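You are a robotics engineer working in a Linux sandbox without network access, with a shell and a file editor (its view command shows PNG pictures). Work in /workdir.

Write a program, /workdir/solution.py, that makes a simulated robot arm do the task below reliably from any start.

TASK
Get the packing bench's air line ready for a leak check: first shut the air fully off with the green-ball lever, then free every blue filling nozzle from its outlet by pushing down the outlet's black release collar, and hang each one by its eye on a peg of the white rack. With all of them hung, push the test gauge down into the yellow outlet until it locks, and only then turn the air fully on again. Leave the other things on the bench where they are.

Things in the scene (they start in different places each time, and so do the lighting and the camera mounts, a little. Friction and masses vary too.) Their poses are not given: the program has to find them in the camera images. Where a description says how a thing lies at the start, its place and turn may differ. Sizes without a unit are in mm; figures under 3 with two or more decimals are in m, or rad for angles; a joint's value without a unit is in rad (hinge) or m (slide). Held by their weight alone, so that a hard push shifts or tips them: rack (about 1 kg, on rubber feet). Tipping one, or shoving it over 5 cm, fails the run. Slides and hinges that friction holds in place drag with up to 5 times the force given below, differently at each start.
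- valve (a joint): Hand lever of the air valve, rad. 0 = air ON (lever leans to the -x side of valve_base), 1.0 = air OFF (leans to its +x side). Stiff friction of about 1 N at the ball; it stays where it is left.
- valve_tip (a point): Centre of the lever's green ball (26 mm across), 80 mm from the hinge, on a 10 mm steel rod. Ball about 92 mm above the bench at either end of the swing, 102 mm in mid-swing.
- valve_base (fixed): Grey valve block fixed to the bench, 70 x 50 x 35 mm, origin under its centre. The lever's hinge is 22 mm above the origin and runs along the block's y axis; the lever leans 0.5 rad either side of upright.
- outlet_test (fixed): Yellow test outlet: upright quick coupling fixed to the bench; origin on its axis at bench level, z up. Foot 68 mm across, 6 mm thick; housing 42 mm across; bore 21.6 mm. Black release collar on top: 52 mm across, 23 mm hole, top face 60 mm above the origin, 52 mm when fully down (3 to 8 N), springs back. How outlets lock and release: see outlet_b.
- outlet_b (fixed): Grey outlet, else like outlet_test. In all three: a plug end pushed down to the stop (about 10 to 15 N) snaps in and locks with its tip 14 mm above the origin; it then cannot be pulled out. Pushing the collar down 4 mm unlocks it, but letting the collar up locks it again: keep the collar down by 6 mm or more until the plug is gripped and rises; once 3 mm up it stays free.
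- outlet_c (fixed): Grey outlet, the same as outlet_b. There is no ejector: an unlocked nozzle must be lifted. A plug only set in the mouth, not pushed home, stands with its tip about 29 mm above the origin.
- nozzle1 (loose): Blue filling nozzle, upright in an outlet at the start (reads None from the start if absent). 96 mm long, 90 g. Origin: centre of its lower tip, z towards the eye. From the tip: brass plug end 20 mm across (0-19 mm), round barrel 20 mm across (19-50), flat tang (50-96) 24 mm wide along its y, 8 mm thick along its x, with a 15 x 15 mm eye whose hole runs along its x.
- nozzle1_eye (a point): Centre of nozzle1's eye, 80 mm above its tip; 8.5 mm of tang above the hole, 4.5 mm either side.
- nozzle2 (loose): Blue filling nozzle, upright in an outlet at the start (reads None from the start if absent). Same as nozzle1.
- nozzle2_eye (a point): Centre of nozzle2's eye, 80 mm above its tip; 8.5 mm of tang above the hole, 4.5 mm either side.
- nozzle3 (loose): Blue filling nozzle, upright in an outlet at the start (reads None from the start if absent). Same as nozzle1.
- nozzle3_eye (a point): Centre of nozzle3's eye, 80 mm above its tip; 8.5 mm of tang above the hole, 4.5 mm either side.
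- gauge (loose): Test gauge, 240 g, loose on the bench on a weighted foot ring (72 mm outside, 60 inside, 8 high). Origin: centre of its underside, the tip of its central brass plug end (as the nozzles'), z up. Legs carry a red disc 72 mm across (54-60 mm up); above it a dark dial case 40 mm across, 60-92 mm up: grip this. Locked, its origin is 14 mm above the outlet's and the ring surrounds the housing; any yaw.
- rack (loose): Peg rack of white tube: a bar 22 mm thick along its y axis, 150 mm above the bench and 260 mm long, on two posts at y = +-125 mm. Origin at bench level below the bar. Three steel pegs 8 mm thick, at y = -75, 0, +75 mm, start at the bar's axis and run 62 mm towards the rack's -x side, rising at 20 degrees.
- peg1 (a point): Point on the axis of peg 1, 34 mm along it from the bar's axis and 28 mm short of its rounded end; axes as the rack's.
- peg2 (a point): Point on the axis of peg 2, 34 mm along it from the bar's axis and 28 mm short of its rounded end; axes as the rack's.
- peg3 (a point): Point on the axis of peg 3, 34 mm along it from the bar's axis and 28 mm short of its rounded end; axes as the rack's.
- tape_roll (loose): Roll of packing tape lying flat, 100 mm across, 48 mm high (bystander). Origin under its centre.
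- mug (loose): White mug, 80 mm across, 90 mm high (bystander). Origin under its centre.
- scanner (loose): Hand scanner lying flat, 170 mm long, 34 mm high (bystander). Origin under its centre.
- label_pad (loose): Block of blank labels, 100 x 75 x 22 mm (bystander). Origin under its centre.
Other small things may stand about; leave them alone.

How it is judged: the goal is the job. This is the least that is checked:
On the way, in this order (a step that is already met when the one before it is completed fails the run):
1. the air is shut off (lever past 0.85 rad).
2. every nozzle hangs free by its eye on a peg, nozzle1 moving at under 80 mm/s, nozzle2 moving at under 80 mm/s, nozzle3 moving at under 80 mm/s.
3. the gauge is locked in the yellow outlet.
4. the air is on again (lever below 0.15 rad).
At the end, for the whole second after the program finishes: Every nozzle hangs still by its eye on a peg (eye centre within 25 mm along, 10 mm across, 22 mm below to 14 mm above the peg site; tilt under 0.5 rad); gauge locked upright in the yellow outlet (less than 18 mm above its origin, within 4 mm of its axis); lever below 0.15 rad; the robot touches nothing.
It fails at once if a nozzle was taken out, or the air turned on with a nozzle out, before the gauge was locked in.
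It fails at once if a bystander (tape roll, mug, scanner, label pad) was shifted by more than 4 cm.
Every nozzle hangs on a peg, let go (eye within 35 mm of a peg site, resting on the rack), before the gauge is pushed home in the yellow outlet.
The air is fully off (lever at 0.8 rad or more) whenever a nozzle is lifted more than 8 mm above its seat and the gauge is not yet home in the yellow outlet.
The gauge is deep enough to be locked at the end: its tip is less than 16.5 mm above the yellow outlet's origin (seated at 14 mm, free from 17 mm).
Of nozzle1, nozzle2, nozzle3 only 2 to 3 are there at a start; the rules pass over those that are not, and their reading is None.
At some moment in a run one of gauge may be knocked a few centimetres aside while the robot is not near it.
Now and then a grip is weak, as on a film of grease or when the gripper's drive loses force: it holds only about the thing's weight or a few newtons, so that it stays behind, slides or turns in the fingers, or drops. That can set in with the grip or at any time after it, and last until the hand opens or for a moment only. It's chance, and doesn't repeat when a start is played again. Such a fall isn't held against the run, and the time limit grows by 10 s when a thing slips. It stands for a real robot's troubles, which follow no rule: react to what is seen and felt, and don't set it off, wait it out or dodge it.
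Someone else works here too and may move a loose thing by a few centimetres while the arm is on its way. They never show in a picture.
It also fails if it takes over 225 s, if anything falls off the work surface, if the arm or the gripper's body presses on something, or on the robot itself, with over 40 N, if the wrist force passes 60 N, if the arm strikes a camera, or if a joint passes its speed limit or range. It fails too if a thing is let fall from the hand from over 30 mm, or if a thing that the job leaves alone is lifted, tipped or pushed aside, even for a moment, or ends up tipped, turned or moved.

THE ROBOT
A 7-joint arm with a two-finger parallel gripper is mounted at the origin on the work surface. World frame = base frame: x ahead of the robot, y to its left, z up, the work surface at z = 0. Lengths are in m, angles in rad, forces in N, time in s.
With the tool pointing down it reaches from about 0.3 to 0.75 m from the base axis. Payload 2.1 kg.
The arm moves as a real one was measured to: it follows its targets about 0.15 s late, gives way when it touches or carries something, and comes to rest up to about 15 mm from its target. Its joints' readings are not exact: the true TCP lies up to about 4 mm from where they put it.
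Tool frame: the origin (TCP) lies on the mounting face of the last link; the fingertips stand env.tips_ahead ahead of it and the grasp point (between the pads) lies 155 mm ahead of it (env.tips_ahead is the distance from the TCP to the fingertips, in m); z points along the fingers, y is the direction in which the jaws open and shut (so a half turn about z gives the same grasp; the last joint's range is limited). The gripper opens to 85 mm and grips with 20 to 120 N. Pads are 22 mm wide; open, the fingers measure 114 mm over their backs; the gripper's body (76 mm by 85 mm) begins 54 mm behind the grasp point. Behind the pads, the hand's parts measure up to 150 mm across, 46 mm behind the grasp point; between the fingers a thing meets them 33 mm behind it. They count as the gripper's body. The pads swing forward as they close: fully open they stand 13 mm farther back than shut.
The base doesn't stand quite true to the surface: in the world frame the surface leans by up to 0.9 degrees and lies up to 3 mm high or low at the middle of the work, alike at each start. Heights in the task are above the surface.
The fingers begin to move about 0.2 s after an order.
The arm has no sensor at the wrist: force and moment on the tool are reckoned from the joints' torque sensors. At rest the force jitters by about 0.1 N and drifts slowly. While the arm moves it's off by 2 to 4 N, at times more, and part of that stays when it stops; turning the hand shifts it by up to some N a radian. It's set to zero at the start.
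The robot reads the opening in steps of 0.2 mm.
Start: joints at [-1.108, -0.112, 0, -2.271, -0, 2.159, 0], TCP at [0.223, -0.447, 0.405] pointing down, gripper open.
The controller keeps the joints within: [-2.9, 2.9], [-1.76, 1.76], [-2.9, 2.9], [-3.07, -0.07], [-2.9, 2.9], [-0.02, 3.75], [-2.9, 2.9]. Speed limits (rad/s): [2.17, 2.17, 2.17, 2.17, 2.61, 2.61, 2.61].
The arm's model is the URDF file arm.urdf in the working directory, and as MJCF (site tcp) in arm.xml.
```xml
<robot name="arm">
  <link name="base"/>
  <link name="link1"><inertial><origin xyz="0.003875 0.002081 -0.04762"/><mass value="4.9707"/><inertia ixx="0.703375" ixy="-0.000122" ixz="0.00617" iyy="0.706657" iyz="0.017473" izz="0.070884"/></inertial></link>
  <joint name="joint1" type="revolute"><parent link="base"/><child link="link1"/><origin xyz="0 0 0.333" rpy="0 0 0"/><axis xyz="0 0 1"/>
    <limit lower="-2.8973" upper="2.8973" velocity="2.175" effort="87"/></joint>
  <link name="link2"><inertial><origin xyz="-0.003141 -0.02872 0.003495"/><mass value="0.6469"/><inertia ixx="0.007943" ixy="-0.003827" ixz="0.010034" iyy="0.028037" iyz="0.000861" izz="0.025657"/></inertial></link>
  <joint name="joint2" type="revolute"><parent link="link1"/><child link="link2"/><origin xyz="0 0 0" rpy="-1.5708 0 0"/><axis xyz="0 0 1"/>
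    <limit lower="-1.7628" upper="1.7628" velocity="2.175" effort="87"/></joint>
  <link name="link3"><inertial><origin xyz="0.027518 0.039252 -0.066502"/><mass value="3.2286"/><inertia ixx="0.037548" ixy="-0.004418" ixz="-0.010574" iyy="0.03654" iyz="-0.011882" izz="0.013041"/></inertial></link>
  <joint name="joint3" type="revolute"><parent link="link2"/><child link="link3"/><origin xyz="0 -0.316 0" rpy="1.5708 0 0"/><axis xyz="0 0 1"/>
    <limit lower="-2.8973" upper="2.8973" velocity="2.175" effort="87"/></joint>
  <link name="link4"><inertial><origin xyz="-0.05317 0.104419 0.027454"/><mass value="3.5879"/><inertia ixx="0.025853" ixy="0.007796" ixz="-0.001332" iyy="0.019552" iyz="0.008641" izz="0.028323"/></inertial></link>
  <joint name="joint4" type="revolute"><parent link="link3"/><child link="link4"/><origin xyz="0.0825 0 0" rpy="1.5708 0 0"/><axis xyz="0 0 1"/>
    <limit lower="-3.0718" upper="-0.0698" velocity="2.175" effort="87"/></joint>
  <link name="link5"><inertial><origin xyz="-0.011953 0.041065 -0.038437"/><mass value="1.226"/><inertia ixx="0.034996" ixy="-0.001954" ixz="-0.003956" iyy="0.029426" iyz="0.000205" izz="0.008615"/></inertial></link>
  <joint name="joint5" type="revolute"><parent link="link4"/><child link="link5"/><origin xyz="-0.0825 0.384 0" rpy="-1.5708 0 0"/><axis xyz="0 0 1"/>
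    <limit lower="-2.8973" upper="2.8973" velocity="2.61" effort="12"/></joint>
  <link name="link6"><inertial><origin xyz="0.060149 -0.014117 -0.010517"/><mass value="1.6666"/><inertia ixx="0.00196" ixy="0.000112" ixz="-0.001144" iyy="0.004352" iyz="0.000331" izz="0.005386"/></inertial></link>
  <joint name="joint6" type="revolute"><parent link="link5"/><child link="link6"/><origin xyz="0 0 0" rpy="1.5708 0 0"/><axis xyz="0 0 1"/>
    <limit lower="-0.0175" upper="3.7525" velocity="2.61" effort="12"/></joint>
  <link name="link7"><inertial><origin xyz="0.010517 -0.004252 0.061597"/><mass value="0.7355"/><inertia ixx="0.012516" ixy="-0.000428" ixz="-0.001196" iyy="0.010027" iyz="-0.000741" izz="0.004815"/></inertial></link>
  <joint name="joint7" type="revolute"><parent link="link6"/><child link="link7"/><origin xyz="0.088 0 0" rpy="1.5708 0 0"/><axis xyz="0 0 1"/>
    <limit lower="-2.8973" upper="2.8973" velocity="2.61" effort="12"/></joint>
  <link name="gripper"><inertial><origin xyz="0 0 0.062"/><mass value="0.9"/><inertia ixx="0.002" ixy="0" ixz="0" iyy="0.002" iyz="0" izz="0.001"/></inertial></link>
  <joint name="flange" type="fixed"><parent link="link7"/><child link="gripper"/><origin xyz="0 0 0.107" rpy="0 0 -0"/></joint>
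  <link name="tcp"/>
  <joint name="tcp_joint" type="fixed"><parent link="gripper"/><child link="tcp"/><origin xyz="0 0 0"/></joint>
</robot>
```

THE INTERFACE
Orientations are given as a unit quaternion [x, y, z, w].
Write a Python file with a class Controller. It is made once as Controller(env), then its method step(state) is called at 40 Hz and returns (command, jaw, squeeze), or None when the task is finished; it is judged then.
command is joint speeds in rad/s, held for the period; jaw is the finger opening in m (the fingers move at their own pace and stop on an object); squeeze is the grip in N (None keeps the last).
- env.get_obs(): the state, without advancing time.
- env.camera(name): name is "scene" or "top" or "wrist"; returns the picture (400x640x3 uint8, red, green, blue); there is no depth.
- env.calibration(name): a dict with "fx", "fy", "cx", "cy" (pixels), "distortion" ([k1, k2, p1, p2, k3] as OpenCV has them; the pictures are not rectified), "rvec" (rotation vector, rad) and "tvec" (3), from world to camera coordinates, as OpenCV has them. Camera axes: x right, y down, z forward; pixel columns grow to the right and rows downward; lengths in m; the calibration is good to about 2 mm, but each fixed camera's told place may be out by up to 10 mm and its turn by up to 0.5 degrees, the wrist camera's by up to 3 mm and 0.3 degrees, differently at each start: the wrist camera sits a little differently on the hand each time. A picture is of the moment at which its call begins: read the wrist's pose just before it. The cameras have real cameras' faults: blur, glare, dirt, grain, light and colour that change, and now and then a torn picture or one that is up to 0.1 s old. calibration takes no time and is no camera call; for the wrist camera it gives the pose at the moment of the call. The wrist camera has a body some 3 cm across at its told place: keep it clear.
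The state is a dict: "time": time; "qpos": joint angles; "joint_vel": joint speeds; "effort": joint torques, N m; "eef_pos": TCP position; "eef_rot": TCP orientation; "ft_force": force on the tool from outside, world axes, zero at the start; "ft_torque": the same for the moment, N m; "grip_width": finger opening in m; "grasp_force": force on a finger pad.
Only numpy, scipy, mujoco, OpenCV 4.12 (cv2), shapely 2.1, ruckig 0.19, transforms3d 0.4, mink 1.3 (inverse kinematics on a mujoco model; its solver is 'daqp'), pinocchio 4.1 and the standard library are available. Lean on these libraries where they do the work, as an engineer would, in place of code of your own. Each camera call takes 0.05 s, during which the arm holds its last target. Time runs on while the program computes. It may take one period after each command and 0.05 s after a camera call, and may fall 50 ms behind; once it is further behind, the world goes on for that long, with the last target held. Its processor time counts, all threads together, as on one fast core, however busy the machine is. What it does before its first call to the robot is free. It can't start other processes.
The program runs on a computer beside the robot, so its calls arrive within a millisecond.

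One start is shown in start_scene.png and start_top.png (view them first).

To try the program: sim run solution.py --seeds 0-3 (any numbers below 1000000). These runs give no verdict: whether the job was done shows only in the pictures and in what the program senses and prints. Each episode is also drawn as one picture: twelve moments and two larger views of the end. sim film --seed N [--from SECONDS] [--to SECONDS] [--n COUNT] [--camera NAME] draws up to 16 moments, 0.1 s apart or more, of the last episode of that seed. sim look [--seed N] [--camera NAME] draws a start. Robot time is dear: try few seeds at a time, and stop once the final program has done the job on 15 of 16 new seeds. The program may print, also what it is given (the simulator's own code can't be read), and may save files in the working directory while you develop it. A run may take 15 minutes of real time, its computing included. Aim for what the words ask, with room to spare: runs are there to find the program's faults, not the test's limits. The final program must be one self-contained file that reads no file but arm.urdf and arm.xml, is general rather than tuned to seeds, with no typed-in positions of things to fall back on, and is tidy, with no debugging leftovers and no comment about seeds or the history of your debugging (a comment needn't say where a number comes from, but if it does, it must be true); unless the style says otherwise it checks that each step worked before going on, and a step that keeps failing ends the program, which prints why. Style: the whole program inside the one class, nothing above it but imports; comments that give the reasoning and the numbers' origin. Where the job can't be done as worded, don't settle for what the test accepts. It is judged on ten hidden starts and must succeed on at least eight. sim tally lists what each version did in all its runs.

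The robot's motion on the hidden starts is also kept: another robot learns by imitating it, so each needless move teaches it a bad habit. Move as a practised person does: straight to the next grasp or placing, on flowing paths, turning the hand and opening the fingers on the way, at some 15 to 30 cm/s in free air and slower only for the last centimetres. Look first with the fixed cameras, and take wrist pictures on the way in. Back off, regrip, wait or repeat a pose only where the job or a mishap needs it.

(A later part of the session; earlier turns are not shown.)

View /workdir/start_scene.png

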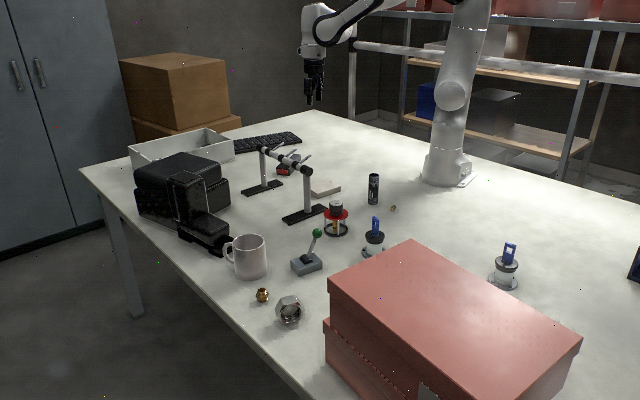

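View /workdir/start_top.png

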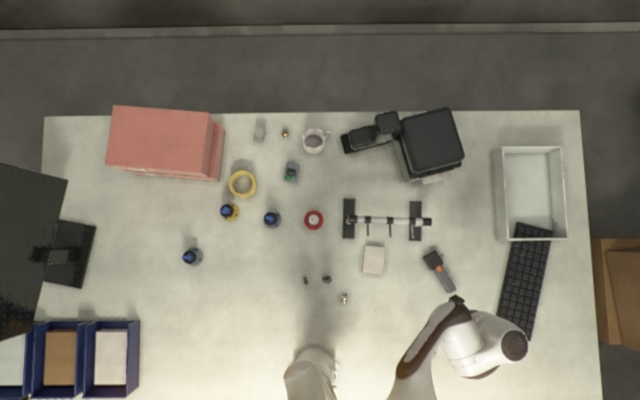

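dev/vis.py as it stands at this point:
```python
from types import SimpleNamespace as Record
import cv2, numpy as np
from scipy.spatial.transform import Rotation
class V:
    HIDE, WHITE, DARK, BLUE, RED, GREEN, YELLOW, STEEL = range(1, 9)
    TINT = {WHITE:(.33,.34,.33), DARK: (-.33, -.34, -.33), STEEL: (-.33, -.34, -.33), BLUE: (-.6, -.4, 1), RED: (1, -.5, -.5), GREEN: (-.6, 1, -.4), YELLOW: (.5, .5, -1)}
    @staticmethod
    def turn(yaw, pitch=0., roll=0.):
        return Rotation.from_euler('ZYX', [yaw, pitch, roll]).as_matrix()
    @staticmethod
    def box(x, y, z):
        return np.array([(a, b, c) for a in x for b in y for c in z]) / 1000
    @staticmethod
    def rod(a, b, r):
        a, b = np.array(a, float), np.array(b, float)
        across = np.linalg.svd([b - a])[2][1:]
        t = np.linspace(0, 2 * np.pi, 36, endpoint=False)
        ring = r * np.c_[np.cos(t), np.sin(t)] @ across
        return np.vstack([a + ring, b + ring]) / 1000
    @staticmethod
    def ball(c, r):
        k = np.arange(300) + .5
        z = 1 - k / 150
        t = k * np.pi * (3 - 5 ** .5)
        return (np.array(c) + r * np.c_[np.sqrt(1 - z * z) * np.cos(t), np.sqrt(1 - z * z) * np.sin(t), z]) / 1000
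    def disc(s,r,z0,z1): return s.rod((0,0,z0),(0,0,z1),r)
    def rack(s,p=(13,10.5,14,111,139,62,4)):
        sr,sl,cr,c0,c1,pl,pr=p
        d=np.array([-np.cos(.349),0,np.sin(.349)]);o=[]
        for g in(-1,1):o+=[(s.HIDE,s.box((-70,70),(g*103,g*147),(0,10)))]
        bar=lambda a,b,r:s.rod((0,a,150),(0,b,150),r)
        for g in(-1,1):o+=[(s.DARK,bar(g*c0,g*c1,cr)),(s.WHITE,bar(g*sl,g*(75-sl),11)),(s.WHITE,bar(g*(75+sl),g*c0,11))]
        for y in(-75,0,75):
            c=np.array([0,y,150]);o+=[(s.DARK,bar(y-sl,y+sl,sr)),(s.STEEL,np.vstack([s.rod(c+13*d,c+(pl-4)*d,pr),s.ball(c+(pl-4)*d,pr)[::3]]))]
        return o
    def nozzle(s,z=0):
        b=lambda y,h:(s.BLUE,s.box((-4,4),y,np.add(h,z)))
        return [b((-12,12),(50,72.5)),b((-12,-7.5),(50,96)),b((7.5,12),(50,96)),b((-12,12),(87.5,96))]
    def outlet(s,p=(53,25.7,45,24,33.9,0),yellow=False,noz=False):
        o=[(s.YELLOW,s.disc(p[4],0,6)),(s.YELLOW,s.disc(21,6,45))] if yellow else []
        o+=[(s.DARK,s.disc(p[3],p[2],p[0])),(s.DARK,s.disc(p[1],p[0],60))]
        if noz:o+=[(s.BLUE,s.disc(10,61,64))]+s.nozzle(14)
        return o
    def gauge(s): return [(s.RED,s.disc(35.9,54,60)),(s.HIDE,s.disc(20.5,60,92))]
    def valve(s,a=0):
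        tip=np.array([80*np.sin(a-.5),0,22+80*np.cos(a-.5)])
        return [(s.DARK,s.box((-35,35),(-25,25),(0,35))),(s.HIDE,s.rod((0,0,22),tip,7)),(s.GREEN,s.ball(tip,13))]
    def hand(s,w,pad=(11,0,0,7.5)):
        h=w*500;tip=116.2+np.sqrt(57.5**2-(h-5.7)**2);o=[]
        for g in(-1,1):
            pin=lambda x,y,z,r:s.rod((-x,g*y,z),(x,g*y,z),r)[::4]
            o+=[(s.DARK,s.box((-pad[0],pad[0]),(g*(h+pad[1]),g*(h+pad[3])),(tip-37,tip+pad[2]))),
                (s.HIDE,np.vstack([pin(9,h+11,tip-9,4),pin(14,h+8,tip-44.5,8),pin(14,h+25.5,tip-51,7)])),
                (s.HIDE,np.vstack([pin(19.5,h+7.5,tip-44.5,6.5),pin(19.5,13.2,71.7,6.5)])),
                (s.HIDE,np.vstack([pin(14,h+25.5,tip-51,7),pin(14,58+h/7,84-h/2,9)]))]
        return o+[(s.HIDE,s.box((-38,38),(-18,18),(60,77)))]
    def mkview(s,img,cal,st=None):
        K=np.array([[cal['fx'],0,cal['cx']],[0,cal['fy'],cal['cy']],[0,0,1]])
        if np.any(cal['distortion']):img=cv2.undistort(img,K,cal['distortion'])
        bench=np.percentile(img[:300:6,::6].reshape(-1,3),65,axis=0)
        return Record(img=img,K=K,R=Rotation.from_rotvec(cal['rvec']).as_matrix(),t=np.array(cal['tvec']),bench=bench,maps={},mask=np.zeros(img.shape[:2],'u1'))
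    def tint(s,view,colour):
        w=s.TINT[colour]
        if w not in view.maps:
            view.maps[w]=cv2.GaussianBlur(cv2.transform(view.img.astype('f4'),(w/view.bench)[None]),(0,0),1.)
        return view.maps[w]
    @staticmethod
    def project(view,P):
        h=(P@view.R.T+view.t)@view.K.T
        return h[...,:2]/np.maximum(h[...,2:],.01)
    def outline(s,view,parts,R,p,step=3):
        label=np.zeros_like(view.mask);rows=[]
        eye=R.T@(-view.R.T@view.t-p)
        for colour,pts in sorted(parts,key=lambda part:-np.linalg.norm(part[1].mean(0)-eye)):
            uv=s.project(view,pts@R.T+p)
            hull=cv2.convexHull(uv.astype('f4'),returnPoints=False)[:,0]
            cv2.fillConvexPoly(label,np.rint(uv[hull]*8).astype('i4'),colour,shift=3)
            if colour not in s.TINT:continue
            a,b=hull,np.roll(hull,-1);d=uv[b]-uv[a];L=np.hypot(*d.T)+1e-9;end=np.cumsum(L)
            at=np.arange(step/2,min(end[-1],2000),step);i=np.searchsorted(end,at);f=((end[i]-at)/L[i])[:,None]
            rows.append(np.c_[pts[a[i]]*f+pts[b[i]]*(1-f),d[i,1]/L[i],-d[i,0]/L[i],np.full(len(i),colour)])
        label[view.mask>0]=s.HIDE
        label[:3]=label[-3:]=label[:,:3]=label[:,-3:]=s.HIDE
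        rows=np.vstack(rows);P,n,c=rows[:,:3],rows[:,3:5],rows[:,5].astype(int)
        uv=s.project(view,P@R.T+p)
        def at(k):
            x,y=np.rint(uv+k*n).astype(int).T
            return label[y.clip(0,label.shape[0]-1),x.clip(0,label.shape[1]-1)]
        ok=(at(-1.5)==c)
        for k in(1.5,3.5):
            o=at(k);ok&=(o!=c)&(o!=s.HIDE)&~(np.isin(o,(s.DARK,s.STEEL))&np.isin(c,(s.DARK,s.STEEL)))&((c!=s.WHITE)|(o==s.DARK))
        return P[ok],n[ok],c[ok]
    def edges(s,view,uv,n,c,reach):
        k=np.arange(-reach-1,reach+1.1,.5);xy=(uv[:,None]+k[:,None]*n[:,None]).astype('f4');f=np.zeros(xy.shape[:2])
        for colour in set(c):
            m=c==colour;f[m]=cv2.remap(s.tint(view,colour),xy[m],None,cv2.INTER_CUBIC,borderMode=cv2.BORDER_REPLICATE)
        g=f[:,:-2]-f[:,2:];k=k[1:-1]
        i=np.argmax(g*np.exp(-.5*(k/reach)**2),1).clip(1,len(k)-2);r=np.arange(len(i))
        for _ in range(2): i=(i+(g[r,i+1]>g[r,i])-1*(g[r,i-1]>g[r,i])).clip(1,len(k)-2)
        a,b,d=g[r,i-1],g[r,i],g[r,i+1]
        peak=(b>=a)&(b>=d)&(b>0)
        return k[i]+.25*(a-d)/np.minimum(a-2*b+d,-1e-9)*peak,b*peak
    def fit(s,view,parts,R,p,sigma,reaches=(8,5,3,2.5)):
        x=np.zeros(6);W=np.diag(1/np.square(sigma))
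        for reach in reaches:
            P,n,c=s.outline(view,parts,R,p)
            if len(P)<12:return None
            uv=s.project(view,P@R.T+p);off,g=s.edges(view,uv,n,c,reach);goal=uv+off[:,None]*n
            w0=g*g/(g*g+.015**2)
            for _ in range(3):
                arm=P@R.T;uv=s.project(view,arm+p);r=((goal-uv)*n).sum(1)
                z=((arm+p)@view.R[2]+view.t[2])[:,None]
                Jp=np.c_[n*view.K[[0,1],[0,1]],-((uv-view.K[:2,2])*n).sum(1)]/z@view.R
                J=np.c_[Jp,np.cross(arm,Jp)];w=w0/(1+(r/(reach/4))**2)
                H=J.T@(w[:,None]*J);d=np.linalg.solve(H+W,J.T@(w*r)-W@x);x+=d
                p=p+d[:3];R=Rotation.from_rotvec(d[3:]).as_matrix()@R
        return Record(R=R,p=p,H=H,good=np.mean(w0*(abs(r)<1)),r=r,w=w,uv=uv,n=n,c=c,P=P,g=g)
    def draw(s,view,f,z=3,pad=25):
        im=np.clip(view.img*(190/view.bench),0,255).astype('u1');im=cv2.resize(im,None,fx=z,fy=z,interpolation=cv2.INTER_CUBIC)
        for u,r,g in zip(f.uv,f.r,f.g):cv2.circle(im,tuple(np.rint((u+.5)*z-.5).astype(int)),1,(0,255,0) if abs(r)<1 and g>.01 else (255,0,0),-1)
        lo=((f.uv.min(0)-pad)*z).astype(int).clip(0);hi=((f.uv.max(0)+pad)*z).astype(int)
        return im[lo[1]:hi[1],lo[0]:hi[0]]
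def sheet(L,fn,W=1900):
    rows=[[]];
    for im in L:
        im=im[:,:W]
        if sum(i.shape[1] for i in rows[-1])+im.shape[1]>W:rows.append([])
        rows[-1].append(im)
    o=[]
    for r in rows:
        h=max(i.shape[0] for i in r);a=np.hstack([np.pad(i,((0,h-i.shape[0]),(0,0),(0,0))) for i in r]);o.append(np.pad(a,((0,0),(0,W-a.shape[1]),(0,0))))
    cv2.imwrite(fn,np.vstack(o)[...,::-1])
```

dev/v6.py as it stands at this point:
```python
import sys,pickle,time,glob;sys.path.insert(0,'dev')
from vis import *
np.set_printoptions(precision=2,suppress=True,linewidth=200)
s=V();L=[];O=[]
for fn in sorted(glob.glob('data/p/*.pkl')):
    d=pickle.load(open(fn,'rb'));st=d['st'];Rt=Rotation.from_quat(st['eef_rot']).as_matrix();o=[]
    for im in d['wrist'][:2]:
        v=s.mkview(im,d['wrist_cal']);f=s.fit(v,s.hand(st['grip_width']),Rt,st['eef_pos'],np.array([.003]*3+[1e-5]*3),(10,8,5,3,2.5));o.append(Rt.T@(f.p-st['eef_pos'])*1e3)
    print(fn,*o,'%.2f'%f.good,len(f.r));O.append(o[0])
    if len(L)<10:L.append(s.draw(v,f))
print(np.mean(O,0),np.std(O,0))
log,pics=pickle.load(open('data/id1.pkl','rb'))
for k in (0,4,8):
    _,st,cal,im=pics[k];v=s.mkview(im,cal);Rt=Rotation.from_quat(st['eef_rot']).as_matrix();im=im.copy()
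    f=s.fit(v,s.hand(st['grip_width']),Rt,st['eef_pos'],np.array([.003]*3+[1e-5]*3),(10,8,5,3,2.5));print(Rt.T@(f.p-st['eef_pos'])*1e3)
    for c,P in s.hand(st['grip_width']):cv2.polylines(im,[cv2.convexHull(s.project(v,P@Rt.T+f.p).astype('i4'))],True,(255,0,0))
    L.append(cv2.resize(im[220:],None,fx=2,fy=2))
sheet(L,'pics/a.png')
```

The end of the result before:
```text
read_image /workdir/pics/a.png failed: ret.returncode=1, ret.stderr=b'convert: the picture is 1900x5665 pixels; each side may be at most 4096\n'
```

```bash
cd /workdir; python3 -c "
import cv2,numpy as np;a=cv2.imread('pics/a.png');cv2.imwrite('pics/a.png',np.vstack([a[:900],a[1800:2300],a[-1080:]])[:,:1400])"
```

View /workdir/pics/a.png

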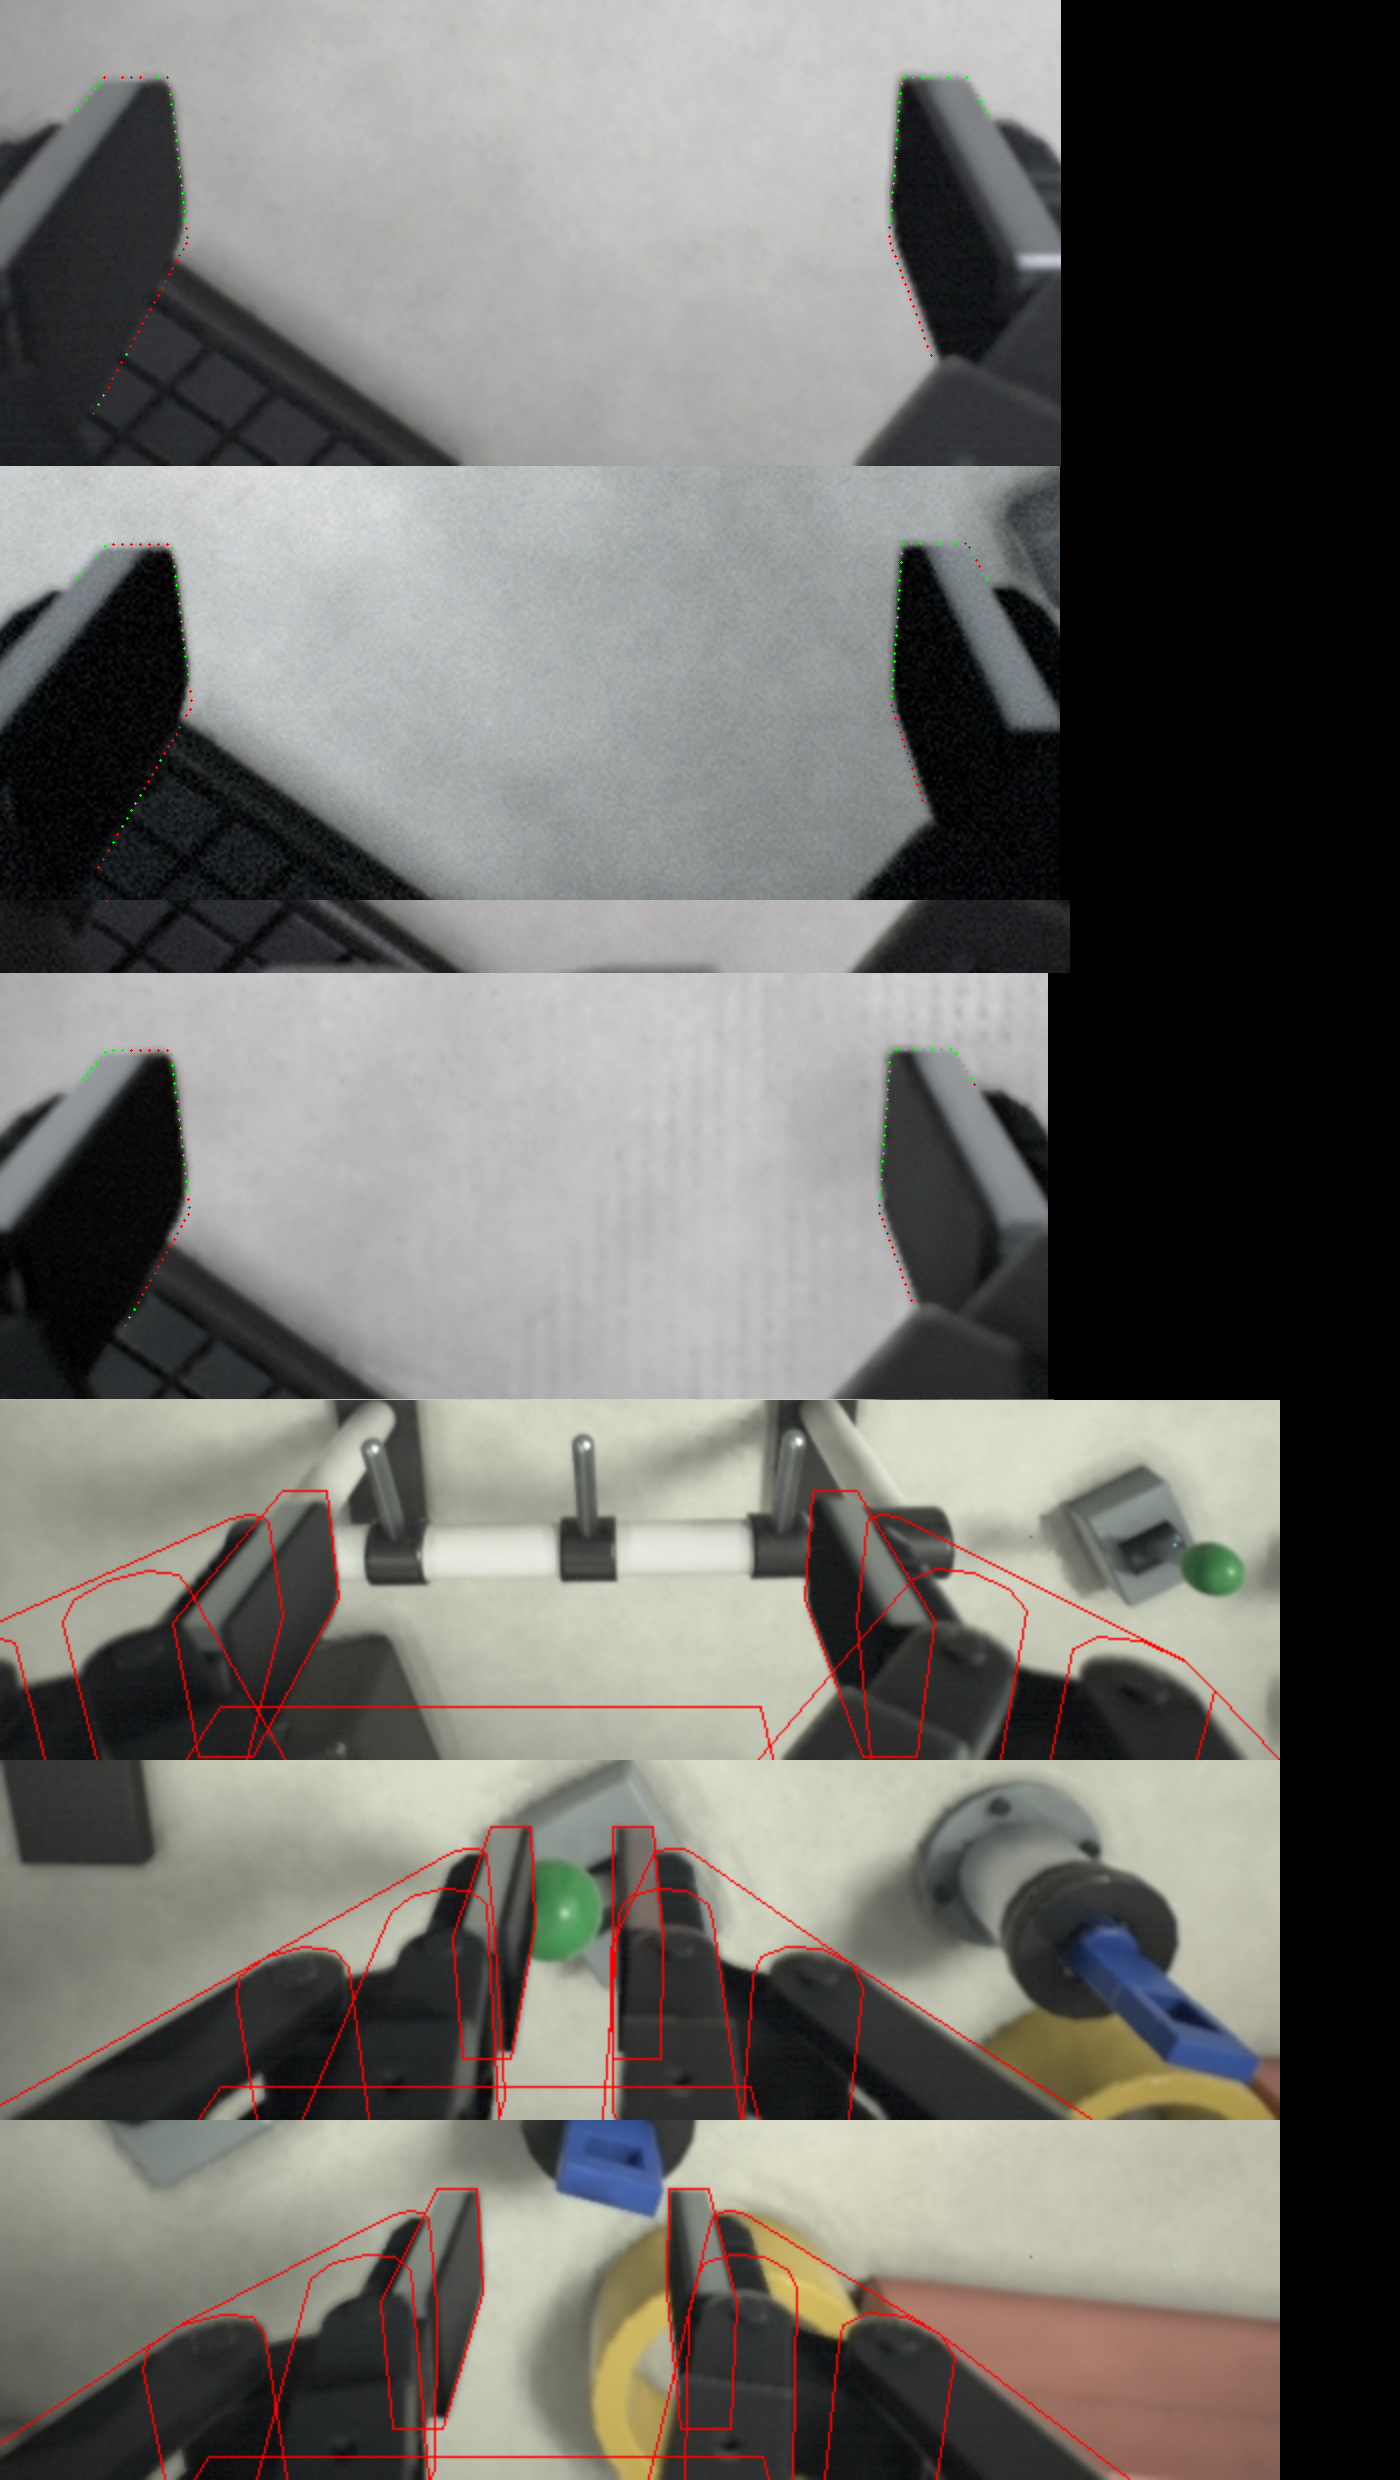

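```bash
cd /workdir; python3 - <<'E'
s=open('dev/vis.py').read()
s=s.replace("pad=(11,0,0,7.5)","pad=(9.9,.15,0,7.5)").replace("pin(19.5,h+7.5,tip-44.5,6.5)","pin(19.5,h+7.5,tip-52,6)").replace("(60,77)","(60,74)")
open('dev/vis.py','w').write(s)
E
python3 dev/v6.py | tail -12
cat > dev/v7.py <<'E'
import sys,pickle,time,glob;sys.path.insert(0,'dev')
from vis import *
from scipy.optimize import minimize
np.set_printoptions(precision=2,suppress=True,linewidth=200)
s=V();d=pickle.load(open('data/p/000.pkl','rb'));st=d['st'];Rt=Rotation.from_quat(st['eef_rot']).as_matrix()
f=s.fit(s.mkview(d['wrist'][0],d['wrist_cal']),s.hand(st['grip_width']),Rt,st['eef_pos'],np.array([.003]*3+[1e-5]*3),(10,8,5,3,2.5));mount=Rt.T@(f.p-st['eef_pos'])
log,pics=pickle.load(open('data/id1.pkl','rb'));vs=[]
for _,st,cal,im in pics:
    v=s.mkview(im,cal);Rt=Rotation.from_quat(st['eef_rot']).as_matrix();v.t=v.t+v.R@Rt@mount
    for c,P in s.hand(st['grip_width']):cv2.fillConvexPoly(v.mask,cv2.convexHull(s.project(v,P@Rt.T+st['eef_pos']).astype('i4')),1)
    vs.append(v)
def bundle(model,dims,sd,poses,views,rot):
    # Gauss-Newton on shared pose and dimensions; outline points are re-found each pass
    dims=np.array(dims,float);d0=dims.copy();poses=[[s.turn(y),np.array(p)/1e3] for p,y in poses];nd=len(dims)
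    for reach in (8,8,5,5,3,3,3,2.5,2.5,2.5):
        A=[];b=[]
        for k,(R,p) in enumerate(poses):
            for i in views[k]:
                v=vs[i];P,n,c=s.outline(v,model(dims,k),R,p)
                if len(P)<5:continue
                arm=P@R.T;uv=s.project(v,arm+p);r,g=s.edges(v,uv,n,c,reach)
                Jp=np.stack([((s.project(v,arm+p+e*1e-5)-uv)*n).sum(1)/1e-5 for e in np.eye(3)],1);J=np.zeros((len(P),nd+6*len(poses)));J[:,nd+6*k:nd+6*k+6]=np.c_[Jp,np.cross(arm,Jp)]
                for j in range(nd):
                    dd=dims.copy();dd[j]+=.2;P2,n2,c2=s.outline(v,model(dd,k),R,p,.7);u2=s.project(v,P2@R.T+p)
                    m=(np.linalg.norm(uv[:,None]-u2,axis=2)+9*(c[:,None]!=c2)+3*(1-n@n2.T));mi=m.argmin(1);J[:,j]=((u2[mi]-uv)*n).sum(1)/.2*(m.min(1)<1.5)
                w=np.sqrt(g*g/(g*g+.015**2)/(1+(r/(reach/4))**2));A.append(J*w[:,None]);b.append(r*w)
        pr=1/np.r_[sd,np.tile([1,1,1]+rot,len(poses))];x=np.linalg.lstsq(np.vstack(A+[np.diag(pr)]),np.r_[np.concatenate(b),(d0-dims)*pr[:nd],np.zeros(6*len(poses))],rcond=None)[0]
        dims+=x[:nd]
        for k,q in enumerate(poses):q[1]=q[1]+x[nd+6*k:][:3];q[0]=Rotation.from_rotvec(x[nd+6*k+3:][:3]).as_matrix()@q[0]
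    print('dims',dims)
    for k,(R,p) in enumerate(poses):
        print('  pose',p*1e3,np.degrees(Rotation.from_matrix(R).as_euler('ZYX')))
        for i in views[k]:
            f=s.fit(vs[i],model(dims,k),R,p,np.array([.01]*3+rot),(3,2.5,2.5))
            if f:print('     ',i,(f.p+f.R@[0,0,h]-p-R@[0,0,h])*1e3,'%.2f'%f.good);L.append(s.draw(vs[i],f,2))
L=[];h=.16
bundle(lambda d,k:s.rack(d),(13,10.5,14,111,139,62,4),[1]*7,[((529,-221,0),0)],[[0,1,2]],[.02,.02,.1]);h=.06
bundle(lambda d,k:s.outlet(d[:5],yellow=k==1,noz=k<2),(53,25.7,45,24,33.9),[1,.3,1,1,.3],[((606,247,0),-.25),((406,482,0),.12),((505,364,0),0)],[[8,7,3,4],[9,10],[9,10,5]],[1e-5,1e-5,.1])
bundle(lambda d,k:[(s.RED,s.disc(d[0],54,60)),(s.HIDE,s.disc(20.5,60,92))],[35.9],[1],[((458,130,0),0)],[[6,5,4,3]],[1e-5]*3)
def valve(d,k):
    o=s.valve();o[0]=(s.DARK,s.box((-d[0],d[0]),(-d[1],d[1]),(0,d[2])));o[2]=(s.GREEN,s.ball((-80*np.sin(.5-d[4]/80),0,22+80*np.cos(.5-d[4]/80)),d[3]));return o
bundle(valve,[35,25,35,13,0],[1]*5,[((604,100,0),.52)],[[3,5,7,8,0]],[1e-5,1e-5,.1])
sheet(L,'pics/a.png')
E
python3 dev/v7.py
```

View /workdir/pics/a.png

```text
data/p/028.pkl [-0.72  0.83  1.8 ] [-0.71  0.82  1.8 ] 0.78 97
data/p/029.pkl [ 2.26 -0.82 -1.07] [ 2.19 -0.81 -1.11] 0.81 108
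data/p/030.pkl [ 2.42 -0.6   1.54] [ 2.43 -0.6   1.54] 0.86 102
data/p/031.pkl [-0.66 -2.69  0.47] [-0.59 -2.7   0.5 ] 0.71 101
data/p/032.pkl [ 0.37 -0.09 -0.75] [ 0.3  -0.08 -0.77] 0.72 104
data/p/033.pkl [-1.92 -0.6   1.02] [-1.91 -0.61  1.05] 0.75 98
data/p/034.pkl [ 2.19  0.78 -0.28] [ 2.21  0.78 -0.24] 0.79 107
data/p/035.pkl [ 2.86 -1.12  2.51] [ 2.92 -1.14  2.55] 0.79 101
[ 1.1  -0.36  0.19] [1.39 1.14 1.25]
[ 2.7  -1.53 -0.34]
[ 3.68 -1.27  2.49]
[ 2.57 -1.49 -0.06]
dims [ 12.74  11.    14.21 110.31 140.37  62.3    3.88]
  pose [ 522.35 -225.67    2.2 ] [ 0.1  -0.17 -0.9 ]
      0 [-0.65 -1.64 -0.19] 0.99
      1 [-0.42 -0.25  0.25] 0.91
      2 [-0.09  0.32  0.39] 0.96
dims [54.25 25.43 45.66 23.72 33.12]
  pose [605.4  244.48  -2.53] [-15.67  -0.    -0.  ]
      8 [ 0.73  0.31 -2.47] 0.74
      7 [ 0.71 -0.68 -2.24] 0.75
      3 [ 0.48  0.24 -1.29] 0.70
      4 [ 0.3   0.84 -0.66] 0.74
  pose [406.38 480.01  -3.54] [ 9.7 -0.  -0. ]
      9 [ 0.18 -0.35 -1.13] 0.74
      10 [ 0.37  0.43 -1.52] 0.66
  pose [503.52 362.63  -1.56] [-2.39 -0.   -0.  ]
      9 [-0.65  0.57  1.64] 0.90
      10 [0.07 0.2  0.2 ] 0.84
      5 [ 1.76  4.   -6.9 ] 0.99
dims [35.54]
  pose [456.47 128.32  -0.87] [ 0.  0. -0.]
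      6 [-0.14  0.13  0.29] 0.96
      5 [ 0.05 -1.16 -0.12] 0.96
      4 [-0.01  0.24 -0.5 ] 0.96
      3 [ 0.15 -0.37 -0.61] 0.93
dims [34.53 22.84 32.16 12.3   2.85]
  pose [604.52  93.82   0.05] [30.38  0.   -0.  ]
      3 [ 1.64  0.34 -7.84] 0.37
      5 [0.01 0.23 1.06] 0.58
      7 [-1.04  0.83  3.32] 0.71
      8 [ 0.36 -0.13 -0.64] 0.72
      0 [ 1.92  1.07 -5.4 ] 0.61
```

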